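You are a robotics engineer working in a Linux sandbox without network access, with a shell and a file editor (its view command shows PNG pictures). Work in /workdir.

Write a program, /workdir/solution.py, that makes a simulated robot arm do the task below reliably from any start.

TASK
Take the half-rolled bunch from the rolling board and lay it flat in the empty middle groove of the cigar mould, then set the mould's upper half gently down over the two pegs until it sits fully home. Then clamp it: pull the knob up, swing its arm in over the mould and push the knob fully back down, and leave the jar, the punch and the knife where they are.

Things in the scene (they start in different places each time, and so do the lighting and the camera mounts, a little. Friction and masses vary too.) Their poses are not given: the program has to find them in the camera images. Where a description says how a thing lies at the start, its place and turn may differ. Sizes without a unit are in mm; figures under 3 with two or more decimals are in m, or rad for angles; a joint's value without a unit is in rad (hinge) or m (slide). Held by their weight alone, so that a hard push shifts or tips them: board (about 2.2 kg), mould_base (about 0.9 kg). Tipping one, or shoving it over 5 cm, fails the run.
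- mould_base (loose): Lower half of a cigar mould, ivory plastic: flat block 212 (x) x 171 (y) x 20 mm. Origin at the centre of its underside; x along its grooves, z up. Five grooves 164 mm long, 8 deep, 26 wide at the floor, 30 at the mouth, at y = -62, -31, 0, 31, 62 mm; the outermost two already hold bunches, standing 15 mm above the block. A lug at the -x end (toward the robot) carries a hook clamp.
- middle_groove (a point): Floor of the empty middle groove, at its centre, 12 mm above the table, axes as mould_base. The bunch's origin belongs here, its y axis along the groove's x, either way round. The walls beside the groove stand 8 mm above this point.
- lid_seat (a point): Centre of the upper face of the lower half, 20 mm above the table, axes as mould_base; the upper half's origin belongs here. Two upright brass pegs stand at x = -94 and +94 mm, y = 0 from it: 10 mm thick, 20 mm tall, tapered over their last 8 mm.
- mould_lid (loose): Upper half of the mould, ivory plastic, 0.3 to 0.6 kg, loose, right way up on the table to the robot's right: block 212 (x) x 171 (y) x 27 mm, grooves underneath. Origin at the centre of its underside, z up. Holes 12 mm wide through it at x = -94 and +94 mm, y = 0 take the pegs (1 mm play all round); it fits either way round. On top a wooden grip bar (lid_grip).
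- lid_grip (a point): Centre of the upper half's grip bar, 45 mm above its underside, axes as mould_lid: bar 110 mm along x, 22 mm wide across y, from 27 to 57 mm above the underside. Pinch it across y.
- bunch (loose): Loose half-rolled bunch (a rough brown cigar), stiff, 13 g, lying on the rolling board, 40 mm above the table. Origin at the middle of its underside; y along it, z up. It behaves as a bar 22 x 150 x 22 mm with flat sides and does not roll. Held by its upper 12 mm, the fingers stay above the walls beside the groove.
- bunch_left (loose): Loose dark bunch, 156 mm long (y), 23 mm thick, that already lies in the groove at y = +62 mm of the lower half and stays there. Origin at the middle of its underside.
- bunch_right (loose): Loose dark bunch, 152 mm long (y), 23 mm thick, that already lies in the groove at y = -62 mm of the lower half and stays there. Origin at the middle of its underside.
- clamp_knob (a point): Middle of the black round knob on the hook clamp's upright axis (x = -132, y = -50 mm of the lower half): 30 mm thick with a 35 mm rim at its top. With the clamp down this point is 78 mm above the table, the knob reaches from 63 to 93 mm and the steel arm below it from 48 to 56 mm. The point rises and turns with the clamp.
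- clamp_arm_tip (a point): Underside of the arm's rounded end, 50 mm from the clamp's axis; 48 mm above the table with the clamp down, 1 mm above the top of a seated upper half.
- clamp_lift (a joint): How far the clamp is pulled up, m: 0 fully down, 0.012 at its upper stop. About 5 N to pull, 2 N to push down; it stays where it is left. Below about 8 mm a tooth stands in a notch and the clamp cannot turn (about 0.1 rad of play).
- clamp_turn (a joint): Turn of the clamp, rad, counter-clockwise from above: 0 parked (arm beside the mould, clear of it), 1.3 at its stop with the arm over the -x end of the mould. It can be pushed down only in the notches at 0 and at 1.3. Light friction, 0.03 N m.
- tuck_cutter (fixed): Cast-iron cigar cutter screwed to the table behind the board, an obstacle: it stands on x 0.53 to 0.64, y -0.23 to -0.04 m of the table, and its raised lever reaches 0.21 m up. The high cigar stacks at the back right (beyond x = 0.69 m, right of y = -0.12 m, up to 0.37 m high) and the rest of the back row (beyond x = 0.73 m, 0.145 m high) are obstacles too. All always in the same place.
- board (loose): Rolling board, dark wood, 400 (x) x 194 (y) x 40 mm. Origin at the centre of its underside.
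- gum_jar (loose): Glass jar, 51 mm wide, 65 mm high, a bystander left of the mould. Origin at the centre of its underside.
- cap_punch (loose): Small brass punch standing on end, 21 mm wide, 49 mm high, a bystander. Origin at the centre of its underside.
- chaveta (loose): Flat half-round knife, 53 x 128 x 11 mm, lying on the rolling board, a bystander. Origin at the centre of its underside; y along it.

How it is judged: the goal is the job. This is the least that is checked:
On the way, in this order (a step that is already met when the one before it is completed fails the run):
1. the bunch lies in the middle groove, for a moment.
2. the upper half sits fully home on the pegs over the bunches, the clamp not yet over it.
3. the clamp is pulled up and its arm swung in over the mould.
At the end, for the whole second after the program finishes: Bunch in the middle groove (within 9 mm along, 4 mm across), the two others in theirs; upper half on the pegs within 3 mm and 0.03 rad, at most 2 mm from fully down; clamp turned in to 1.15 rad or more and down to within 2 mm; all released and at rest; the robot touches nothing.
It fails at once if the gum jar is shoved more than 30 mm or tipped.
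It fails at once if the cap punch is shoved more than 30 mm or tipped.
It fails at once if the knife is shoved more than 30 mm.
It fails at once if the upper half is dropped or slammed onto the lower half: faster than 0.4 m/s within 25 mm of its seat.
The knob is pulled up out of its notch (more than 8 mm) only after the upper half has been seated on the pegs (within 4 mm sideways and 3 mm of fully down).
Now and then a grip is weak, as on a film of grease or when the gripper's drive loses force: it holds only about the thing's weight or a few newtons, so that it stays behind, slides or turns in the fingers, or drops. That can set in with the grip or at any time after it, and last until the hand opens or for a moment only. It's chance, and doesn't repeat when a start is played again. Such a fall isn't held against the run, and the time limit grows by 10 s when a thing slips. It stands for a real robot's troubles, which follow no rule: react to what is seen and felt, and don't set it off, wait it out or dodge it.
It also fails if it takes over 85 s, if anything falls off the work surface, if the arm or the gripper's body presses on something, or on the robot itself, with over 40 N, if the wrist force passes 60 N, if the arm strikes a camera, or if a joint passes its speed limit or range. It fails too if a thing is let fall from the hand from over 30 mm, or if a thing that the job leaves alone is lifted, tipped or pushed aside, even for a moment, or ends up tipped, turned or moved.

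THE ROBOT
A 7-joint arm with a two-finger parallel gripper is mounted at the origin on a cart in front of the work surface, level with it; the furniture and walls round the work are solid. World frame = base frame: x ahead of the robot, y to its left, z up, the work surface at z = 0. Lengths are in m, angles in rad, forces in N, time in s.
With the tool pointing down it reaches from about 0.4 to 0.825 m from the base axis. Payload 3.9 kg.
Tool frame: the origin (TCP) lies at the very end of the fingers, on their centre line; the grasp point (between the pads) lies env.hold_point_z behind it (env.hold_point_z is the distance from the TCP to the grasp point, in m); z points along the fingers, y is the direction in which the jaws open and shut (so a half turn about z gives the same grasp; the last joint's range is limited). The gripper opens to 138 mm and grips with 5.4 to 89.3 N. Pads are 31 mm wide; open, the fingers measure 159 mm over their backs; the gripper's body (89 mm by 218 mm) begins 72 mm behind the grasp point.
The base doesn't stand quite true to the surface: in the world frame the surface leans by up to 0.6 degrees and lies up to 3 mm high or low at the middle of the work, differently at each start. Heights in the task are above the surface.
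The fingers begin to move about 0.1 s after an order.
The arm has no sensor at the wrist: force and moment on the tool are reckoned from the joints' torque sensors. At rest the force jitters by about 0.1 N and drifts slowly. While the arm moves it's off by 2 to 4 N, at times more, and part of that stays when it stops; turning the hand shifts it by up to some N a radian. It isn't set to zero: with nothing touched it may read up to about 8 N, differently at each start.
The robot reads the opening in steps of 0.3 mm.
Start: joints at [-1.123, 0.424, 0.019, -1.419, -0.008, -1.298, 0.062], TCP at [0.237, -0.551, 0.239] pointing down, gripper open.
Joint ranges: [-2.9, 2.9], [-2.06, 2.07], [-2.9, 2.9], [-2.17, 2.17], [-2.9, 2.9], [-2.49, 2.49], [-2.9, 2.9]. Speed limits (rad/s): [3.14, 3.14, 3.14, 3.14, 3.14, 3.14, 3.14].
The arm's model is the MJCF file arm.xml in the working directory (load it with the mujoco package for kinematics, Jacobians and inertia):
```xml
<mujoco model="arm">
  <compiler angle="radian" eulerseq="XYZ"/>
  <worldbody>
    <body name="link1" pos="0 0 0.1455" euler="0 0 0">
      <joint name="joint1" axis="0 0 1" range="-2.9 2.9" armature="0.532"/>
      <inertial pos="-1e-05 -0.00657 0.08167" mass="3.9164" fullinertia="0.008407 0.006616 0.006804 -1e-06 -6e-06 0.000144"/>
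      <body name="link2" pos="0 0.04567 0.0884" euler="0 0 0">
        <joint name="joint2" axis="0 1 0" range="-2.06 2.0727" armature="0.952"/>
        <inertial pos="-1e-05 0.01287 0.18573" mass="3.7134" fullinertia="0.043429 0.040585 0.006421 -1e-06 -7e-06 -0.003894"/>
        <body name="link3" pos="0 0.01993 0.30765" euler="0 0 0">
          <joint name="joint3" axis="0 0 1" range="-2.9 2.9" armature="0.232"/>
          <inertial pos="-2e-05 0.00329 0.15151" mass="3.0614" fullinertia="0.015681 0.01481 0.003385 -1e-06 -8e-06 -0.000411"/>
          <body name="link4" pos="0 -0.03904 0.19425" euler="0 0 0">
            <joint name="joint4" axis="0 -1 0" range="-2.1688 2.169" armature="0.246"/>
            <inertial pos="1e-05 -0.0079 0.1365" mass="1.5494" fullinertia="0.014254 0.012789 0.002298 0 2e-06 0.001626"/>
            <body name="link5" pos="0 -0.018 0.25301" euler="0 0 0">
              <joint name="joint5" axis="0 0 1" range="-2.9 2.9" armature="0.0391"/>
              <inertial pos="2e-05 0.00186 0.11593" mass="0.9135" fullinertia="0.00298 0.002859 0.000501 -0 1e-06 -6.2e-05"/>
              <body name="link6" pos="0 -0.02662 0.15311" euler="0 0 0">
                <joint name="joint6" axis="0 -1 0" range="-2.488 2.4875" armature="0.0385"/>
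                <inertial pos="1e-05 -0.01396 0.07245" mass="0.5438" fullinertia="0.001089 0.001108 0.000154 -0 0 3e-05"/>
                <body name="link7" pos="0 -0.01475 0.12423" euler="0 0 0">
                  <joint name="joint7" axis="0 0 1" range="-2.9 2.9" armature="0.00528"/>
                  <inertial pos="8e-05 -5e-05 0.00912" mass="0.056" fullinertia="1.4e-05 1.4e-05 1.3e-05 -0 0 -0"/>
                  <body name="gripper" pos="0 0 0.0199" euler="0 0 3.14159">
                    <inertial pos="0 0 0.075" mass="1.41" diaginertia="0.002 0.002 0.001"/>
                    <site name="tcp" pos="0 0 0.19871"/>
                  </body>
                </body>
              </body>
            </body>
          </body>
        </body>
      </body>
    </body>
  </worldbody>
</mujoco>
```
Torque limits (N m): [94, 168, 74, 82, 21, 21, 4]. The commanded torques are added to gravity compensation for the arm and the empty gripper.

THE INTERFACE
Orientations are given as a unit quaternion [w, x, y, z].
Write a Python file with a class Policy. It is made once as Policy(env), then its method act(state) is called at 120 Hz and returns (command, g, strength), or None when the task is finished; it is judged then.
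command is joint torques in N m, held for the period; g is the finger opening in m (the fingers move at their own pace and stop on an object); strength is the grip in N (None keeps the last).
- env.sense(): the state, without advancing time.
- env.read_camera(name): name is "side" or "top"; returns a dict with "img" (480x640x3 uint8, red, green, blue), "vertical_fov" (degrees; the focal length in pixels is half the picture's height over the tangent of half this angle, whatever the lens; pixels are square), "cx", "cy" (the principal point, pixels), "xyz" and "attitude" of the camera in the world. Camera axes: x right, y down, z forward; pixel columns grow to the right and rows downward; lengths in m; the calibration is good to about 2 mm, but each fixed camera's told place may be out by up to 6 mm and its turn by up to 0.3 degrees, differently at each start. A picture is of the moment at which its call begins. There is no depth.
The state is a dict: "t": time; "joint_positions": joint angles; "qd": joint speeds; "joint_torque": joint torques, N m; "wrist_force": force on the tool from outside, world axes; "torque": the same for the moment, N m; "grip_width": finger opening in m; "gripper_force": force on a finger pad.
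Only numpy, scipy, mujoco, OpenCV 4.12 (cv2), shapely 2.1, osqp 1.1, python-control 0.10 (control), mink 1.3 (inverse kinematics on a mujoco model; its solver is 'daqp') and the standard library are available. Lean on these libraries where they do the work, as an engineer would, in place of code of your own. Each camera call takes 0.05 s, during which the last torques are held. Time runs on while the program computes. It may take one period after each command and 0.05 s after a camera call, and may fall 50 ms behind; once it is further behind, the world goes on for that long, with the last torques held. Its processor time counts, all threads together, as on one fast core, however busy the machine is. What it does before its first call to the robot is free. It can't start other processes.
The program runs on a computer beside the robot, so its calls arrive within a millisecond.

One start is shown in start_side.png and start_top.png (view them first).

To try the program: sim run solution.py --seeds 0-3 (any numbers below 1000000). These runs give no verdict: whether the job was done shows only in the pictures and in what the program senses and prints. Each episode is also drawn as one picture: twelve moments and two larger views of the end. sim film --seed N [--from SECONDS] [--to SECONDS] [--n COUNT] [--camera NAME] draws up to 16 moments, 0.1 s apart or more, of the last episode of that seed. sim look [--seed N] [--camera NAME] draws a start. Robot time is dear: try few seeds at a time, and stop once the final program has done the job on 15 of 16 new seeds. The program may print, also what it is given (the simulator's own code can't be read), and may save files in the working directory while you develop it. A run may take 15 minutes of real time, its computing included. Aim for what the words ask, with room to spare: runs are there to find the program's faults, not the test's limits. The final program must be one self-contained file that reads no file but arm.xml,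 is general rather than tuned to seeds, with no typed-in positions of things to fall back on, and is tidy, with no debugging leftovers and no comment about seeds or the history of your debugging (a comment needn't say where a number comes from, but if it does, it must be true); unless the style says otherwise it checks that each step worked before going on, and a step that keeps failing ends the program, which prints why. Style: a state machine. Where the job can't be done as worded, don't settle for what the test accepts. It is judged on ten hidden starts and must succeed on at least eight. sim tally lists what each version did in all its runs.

View /workdir/start_side.png

View /workdir/start_top.png

```bash
cd /workdir; ls -la; sim --help; sim run --help; sim look --help; sim film --help; nproc; python -V; cat arm.xml | head -5
```

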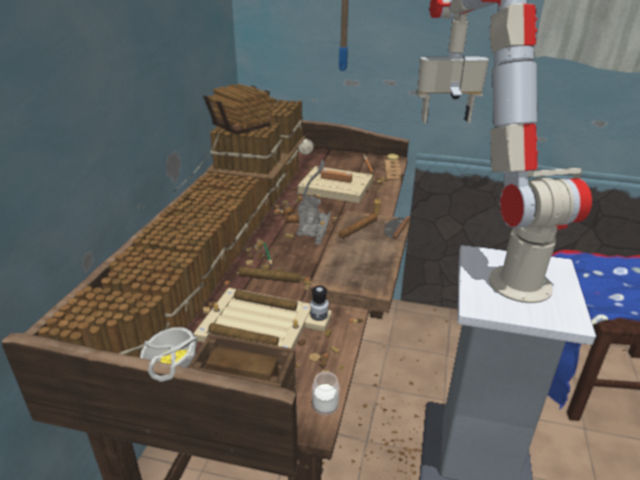

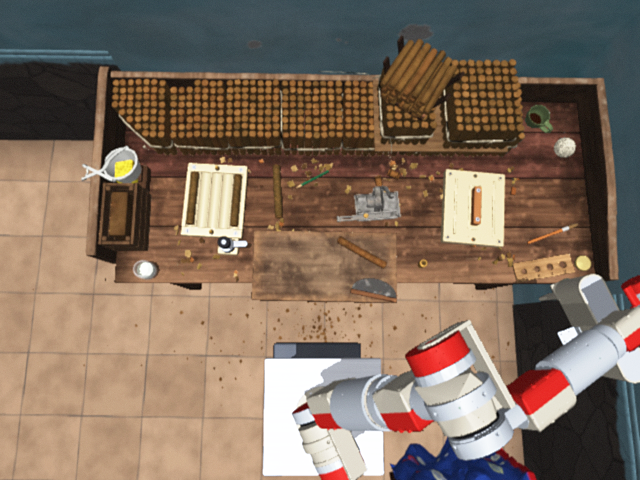

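```text
total 888
drwxr-xr-x  3 agent agent   4096 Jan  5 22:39 .
drwxr-xr-x 23 root  root    4096 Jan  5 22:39 ..
-rw-r--r--  1 agent agent   2416 Jan  1  1970 arm.xml
drwxr-xr-x  2 agent agent   4096 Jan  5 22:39 pics
-rw-r--r--  1 agent agent 387934 Jan  1  1970 start_side.png
-rw-r--r--  1 agent agent 500319 Jan  1  1970 start_top.png
usage: sim [-h] {run,look,film,tally} ...

positional arguments:
  {run,look,film,tally}

options:
  -h, --help            show this help message and exit
usage: sim run [-h] [--seeds SEEDS] [--film] program

positional arguments:
  program

options:
  -h, --help     show this help message and exit
  --seeds SEEDS
  --film
usage: sim look [-h] [--seed SEED] [--camera CAMERA]

options:
  -h, --help       show this help message and exit
  --seed SEED
  --camera CAMERA
usage: sim film [-h] [--seed SEED] [--from START] [--to STOP] [--n N]
                [--camera CAMERA]

options:
  -h, --help       show this help message and exit
  --seed SEED
  --from START
  --to STOP
  --n N
  --camera CAMERA
4
Python 3.13.15
<mujoco model="arm">
  <compiler angle="radian" eulerseq="XYZ"/>
  <worldbody>
    <body name="link1" pos="0 0 0.1455" euler="0 0 0">
      <joint name="joint1" axis="0 0 1" range="-2.9 2.9" armature="0.532"/>
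```

```bash
cd /workdir; mkdir -p data; cat > grab.py <<'E'
import numpy as np, pickle, os, time
class Policy:
    def __init__(s, env):
        s.env=env
    def act(s, st):
        d={'st':st,'hp':s.env.hold_point_z}
        for n in('top','side'):
            d[n]=[s.env.read_camera(n) for _ in range(3)]
        print(st, d['hp'],{k:v for k,v in d['top'][0].items() if k!='img'},{k:v for k,v in d['side'][0].items() if k!='img'})
        f='data/g_%.5f.pkl'%d['top'][0]['xyz'][0]; print(f)
        pickle.dump(d,open(f,'wb'))
        return None
E
time sim run grab.py --seeds 0-1; ls data pics; sim look --seed 2 --camera top
```

```text
seed 0: ran (1.6 s)
  peaks (forces smoothed over 0.04 s; joint_speed as a share of its limit): {'wrist_N': 4.76, 'joint_speed': 0.03}
  printed:
    {'t': 0.0, 'joint_positions': array([-1.1204279 ,  0.43487941,  0.02610825, -1.42885199, -0.00329746,
           -1.29873835,  0.05736693]), 'qd': array([-9.81789787e-04, -4.01311428e-04, -8.06979042e-04, -4.68511212e-05,
            4.76226515e-04,  1.50356628e-03,  1.53018176e-04]), 'joint_torque': array([ -1.35457553, -29.66301114,  -2.76308796,  13.46536695,
            -1.45164662,   0.12513274,   0.07023297]), 'wrist_force': array([ 1.49465369,  1.58254142, -2.56845502]), 'torque': array([ 0.24101749, -0.13471154,  0.05608082]), 'gripper_force': 0.0, 'grip_width': 0.13754799999999998} 0.0115 {'vertical_fov': 52.12004399683931, 'cx': 313.50346717915284, 'cy': 233.66572084141686, 'xyz': array([0.26079015, 0.05605524, 1.37507618]), 'attitude': array([-0.0594888 ,  0.70552512, -0.70388008,  0.05699318])} {'vertical_fov': 49.78171168711267, 'cx': 332.107109274859, 'cy': 239.82622740073447, 'xyz': array([0.25030019, 1.15663207, 0.76048912]), 'attitude': array([ 0.04842294, -0.07270982,  0.86674362, -0.49104378])}
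    data/g_0.26079.pkl
seed 1: ran (1.6 s)
  peaks (forces smoothed over 0.04 s; joint_speed as a share of its limit): {'wrist_N': 4.62, 'joint_speed': 0.04}
  printed:
    {'t': 0.0, 'joint_positions': array([-1.12689281,  0.4350005 ,  0.02606675, -1.42872305, -0.00329636,
           -1.30000909,  0.06219948]), 'qd': array([-8.39166388e-04, -3.93431147e-05,  1.05540807e-03,  7.97895594e-04,
            6.07866387e-04,  7.61049205e-04,  4.35990608e-04]), 'joint_torque': array([ 9.02329917e-01, -2.90598736e+01, -1.02686831e+00,  1.17599581e+01,
           -5.70451537e-01, -4.85446680e-01, -2.60328857e-02]), 'wrist_force': array([-0.12077865, -2.42856574, -0.68713022]), 'torque': array([-0.00705586,  0.00226593, -0.03079652]), 'gripper_force': 0.0, 'grip_width': 0.13754799999999998} 0.0115 {'vertical_fov': 52.12004399683931, 'cx': 313.50346717915284, 'cy': 233.66572084141686, 'xyz': array([0.2716601 , 0.05376744, 1.36932551]), 'attitude': array([ 0.04462873, -0.69889912,  0.71215316, -0.0488485 ])} {'vertical_fov': 49.78171168711267, 'cx': 332.107109274859, 'cy': 239.82622740073447, 'xyz': array([0.27417446, 1.16626441, 0.77565176]), 'attitude': array([ 0.03770963, -0.06917099,  0.87016871, -0.48641522])}
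    data/g_0.27166.pkl
2 run
data:
g_0.26079.pkl
g_0.27166.pkl

pics:
picture: /workdir/pics/look_1.png

real	0m8.080s
user	0m0.021s
sys	0m0.013s
```

```bash
cd /workdir; sed -i 's/^        print(st.*$//' grab.py; sim run grab.py --seeds 2-7 | grep -E "seed|data"; cat > v.py <<'E'
import pickle,glob,cv2,numpy as np,os
fs=sorted(glob.glob('data/g_*.pkl'),key=os.path.getmtime)
for i,f in enumerate(fs): print(i,f)
d=pickle.load(open('data/g_0.26079.pkl','rb'))
t=d['top'][0]['img'][...,::-1]; s=d['side'][0]['img'][...,::-1]
print(np.std(d['top'][0]['img'].astype(float)-d['top'][1]['img']),np.std(d['side'][0]['img'].astype(float)-d['side'][1]['img']))
cv2.imwrite('a.png',cv2.resize(t[130:320,110:530],None,fx=4,fy=4,interpolation=cv2.INTER_CUBIC))
cv2.imwrite('b.png',cv2.resize(s[140:420,160:440],None,fx=4,fy=4,interpolation=cv2.INTER_CUBIC))
ims=[pickle.load(open(f,'rb'))['top'][0]['img'][100:340,60:600,::-1] for f in fs]
cv2.imwrite('c.png',cv2.resize(np.vstack([np.hstack(ims[i:i+2]) for i in range(0,8,2)]),None,fx=1.5,fy=1.5))
E
python v.py
```

View /workdir/a.png

View /workdir/b.png

View /workdir/c.png

```text
seed 2: ran (1.6 s)
    data/g_0.24414.pkl
seed 3: ran (1.6 s)
    data/g_0.24806.pkl
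seed 4: ran (1.6 s)
    data/g_0.27054.pkl
seed 5: ran (1.6 s)
    data/g_0.23720.pkl
seed 6: ran (1.6 s)
    data/g_0.25468.pkl
seed 7: ran (1.6 s)
    data/g_0.25525.pkl
0 data/g_0.26079.pkl
1 data/g_0.27166.pkl
2 data/g_0.24806.pkl
3 data/g_0.23720.pkl
4 data/g_0.27054.pkl
5 data/g_0.24414.pkl
6 data/g_0.25468.pkl
7 data/g_0.25525.pkl
2.9475449371595284 1.3580383264576599
```

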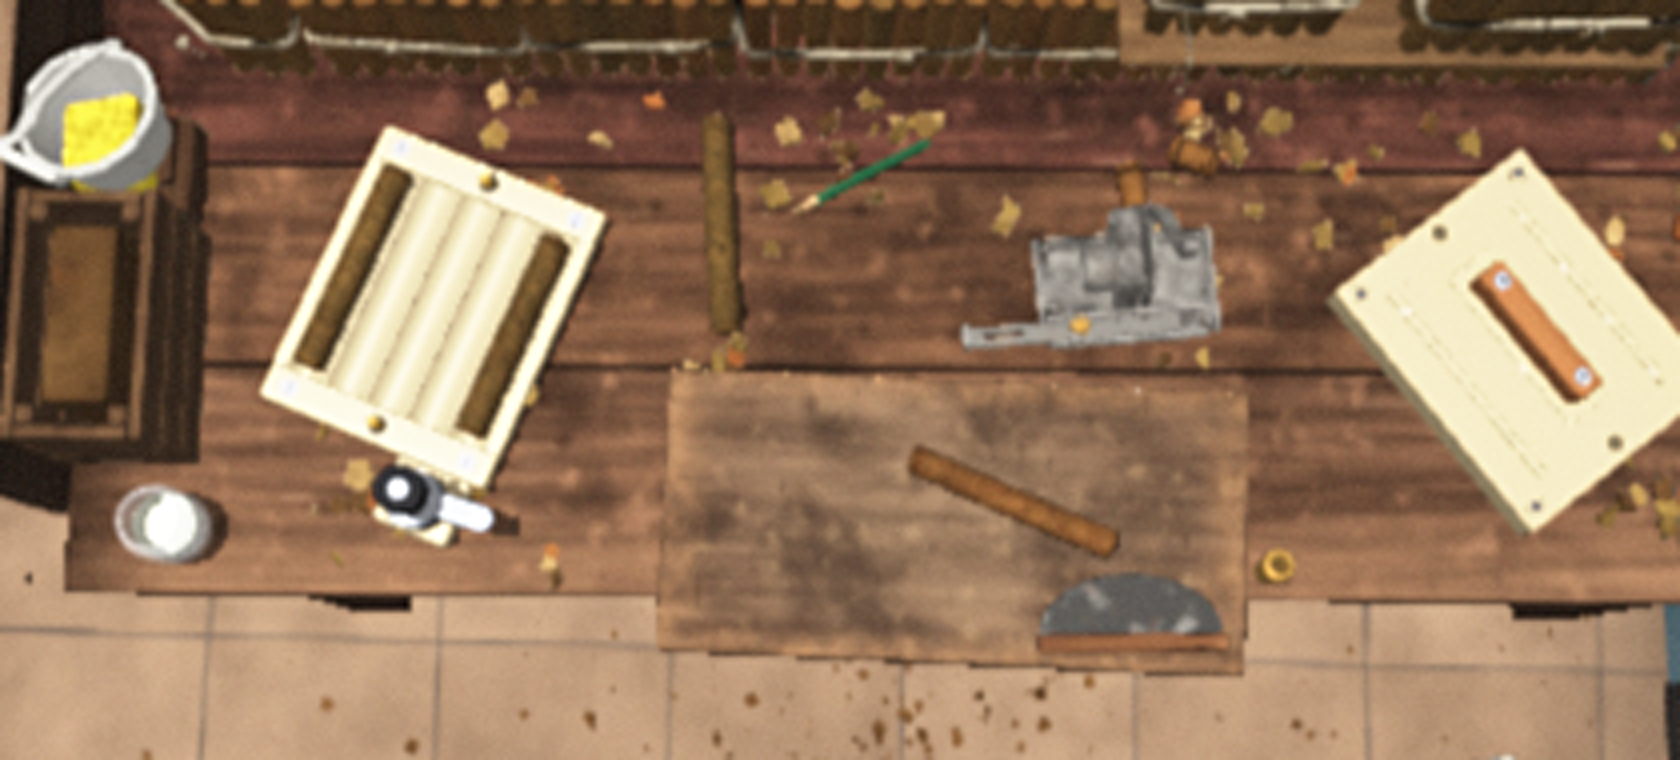

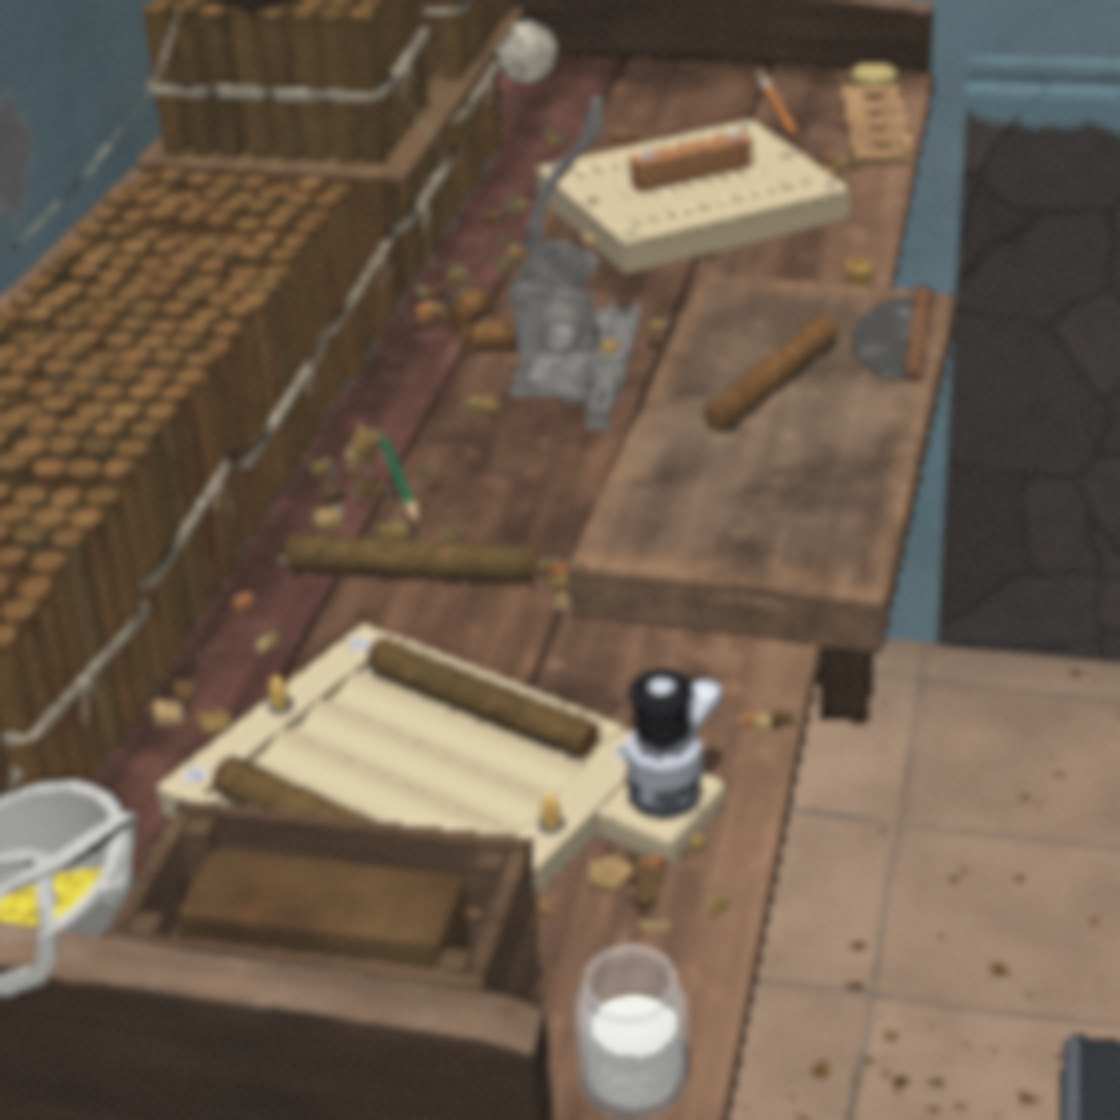

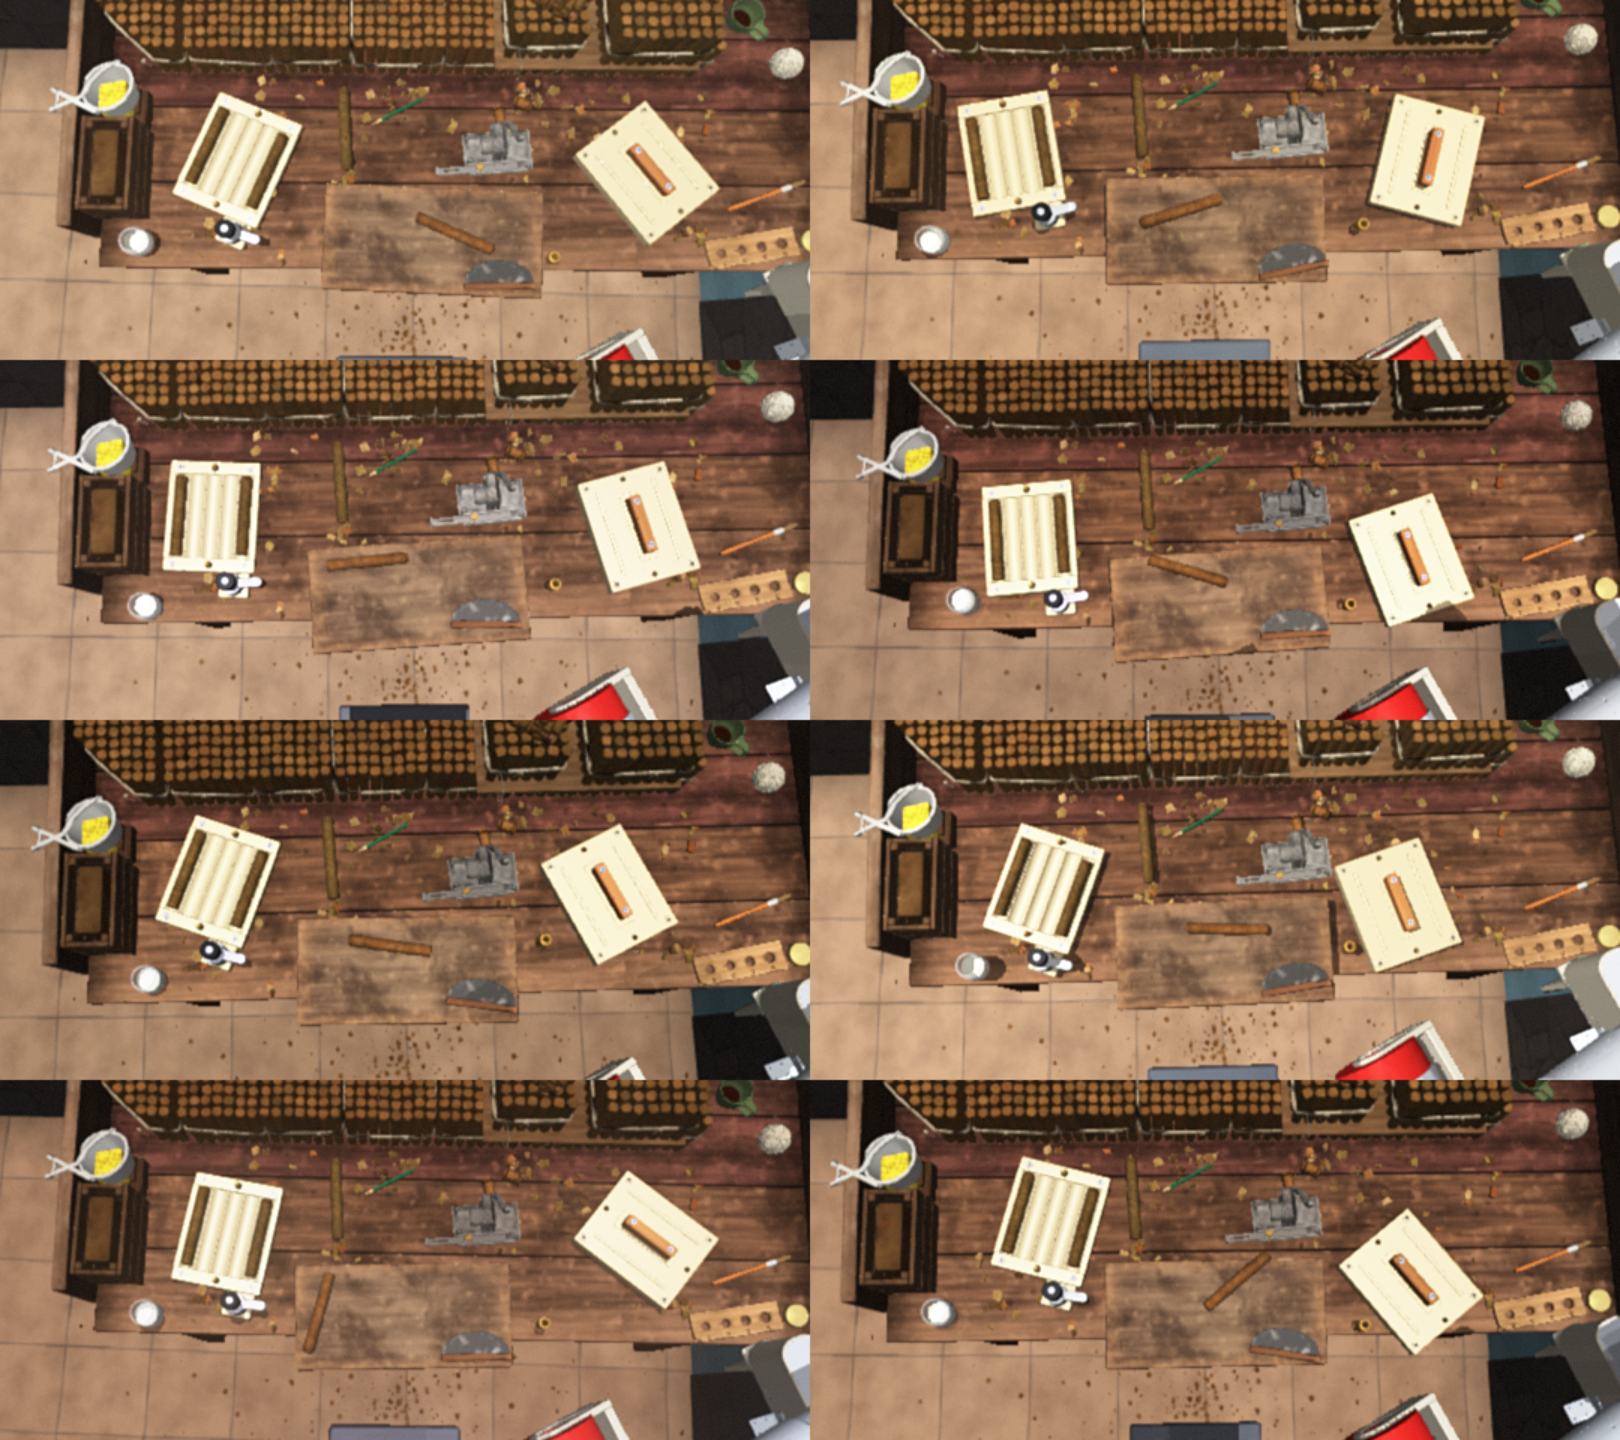

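```bash
cd /workdir; cat > probe.py <<'E'
import numpy as np, pickle, mujoco
from scipy.spatial.transform import Rotation as Rot
DT=1/120
def down(yaw):
    c,s=np.cos(yaw),np.sin(yaw)
    return np.array([[c,s,0],[s,-c,0],[0,0,-1.]])
class Policy:
    def __init__(s, env):
        s.env=env; s.m=mujoco.MjModel.from_xml_path('arm.xml'); s.d=mujoco.MjData(s.m)
        s.gen=None; s.log=[]; s.shots=[]; s.g=0.138; s.I=np.zeros(7)
    def fk(s,q):
        s.d.qpos[:]=q; mujoco.mj_kinematics(s.m,s.d); mujoco.mj_comPos(s.m,s.d)
        J=np.zeros((6,7)); mujoco.mj_jacSite(s.m,s.d,J[:3],J[3:],0)
        return s.d.site_xpos[0].copy(), s.d.site_xmat[0].reshape(3,3).copy(),J
    def ik(s,p,R):
        q=s.q.copy()
        for i in range(2):
            p0,R0,J=s.fk(q); e=np.r_[p-p0,Rot.from_matrix(R@R0.T).as_rotvec()]
            A=np.vstack([J,np.eye(7)[2]]); q+=np.linalg.solve(A,np.r_[e,0])
        return q
    def move(s,p,yaw,T):
        p0,R0,_=s.fk(s.q); rv=Rot.from_matrix(down(yaw)@R0.T).as_rotvec(); n=int(T/DT)
        for i in range(1,n+1):
            u=i/n; u=u**3*(10-15*u+6*u*u)
            q=s.ik(p0+(np.array(p)-p0)*u,Rot.from_rotvec(rv*u).as_matrix()@R0)
            v=(q-s.q)/DT; s.a=(v-s.v)/DT; s.v=v; s.q=q
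            yield
        s.v=np.zeros(7); s.a=np.zeros(7)
    def run(s):
        print(s.fk(s.q)[:2])
        def shot():
            s.shots.append(dict(st=s.st,top=s.env.read_camera('top'),side=s.env.read_camera('side')))
        shot()
        s.g=0.06
        P=np.pi
        for p,y,T,g in [((.55,-.35,.28),P-.5,1.3,.06),((.45,.0,.26),P,1.3,.06),((.45,.05,.12),P-1.5,1.3,.06),((.56,.3,.16),P,1.5,.06),((.56,.3,.16),P+1.55,1.2,.06),((.56,.3,.13),P+.3,1.5,.0),((.56,.3,.11),P+.3,1.5,.138)]:
            s.g=g
            yield from s.move(p,y,T)
            for i in range(50): yield
            shot()
            for i in range(6): yield
        pickle.dump((s.log,s.shots),open('data/probe.pkl','wb'))
    def act(s, st):
        s.st=st; q=st['joint_positions']; qd=st['qd']
        if s.gen is None:
            s.q=q.copy(); s.v=np.zeros(7); s.a=np.zeros(7); s.gen=s.run()
        try: next(s.gen)
        except StopIteration: return None
        s.d.qpos[:]=q; s.d.qvel[:]=s.v; s.m.opt.gravity[:]=0; mujoco.mj_forward(s.m,s.d)
        M=np.zeros((7,7)); 
        for i in range(7): mujoco.mj_mulM(s.m,s.d,M[i],np.eye(7)[i])
        w=22; e=s.q-q
        s.I+=M@(w*w*e)*4*DT
        tau=M@(s.a+w*w*e+1.6*w*(s.v-qd))+s.d.qfrc_bias+s.I
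        s.log.append(np.r_[st['t'],q,qd,s.q,s.v,tau,st['joint_torque'],st['wrist_force'],st['torque'],st['grip_width'],st['gripper_force'],M@s.a+s.d.qfrc_bias])
        return tau,s.g,20
E
python -c "
import probe,numpy as np
p=probe.Policy(None);print(p.fk([-1.123, 0.424, 0.019, -1.419, -0.008, -1.298, 0.062])[:2])
import matplotlib"
```

```text
(array([ 0.23697345, -0.55136708,  0.23890928]), array([[ 3.94264154e-01, -9.18997071e-01,  4.00195997e-04],
       [-9.18996921e-01, -3.94264328e-01, -5.47257646e-04],
       [ 6.60711180e-04, -1.52014817e-04, -9.99999770e-01]]))
```

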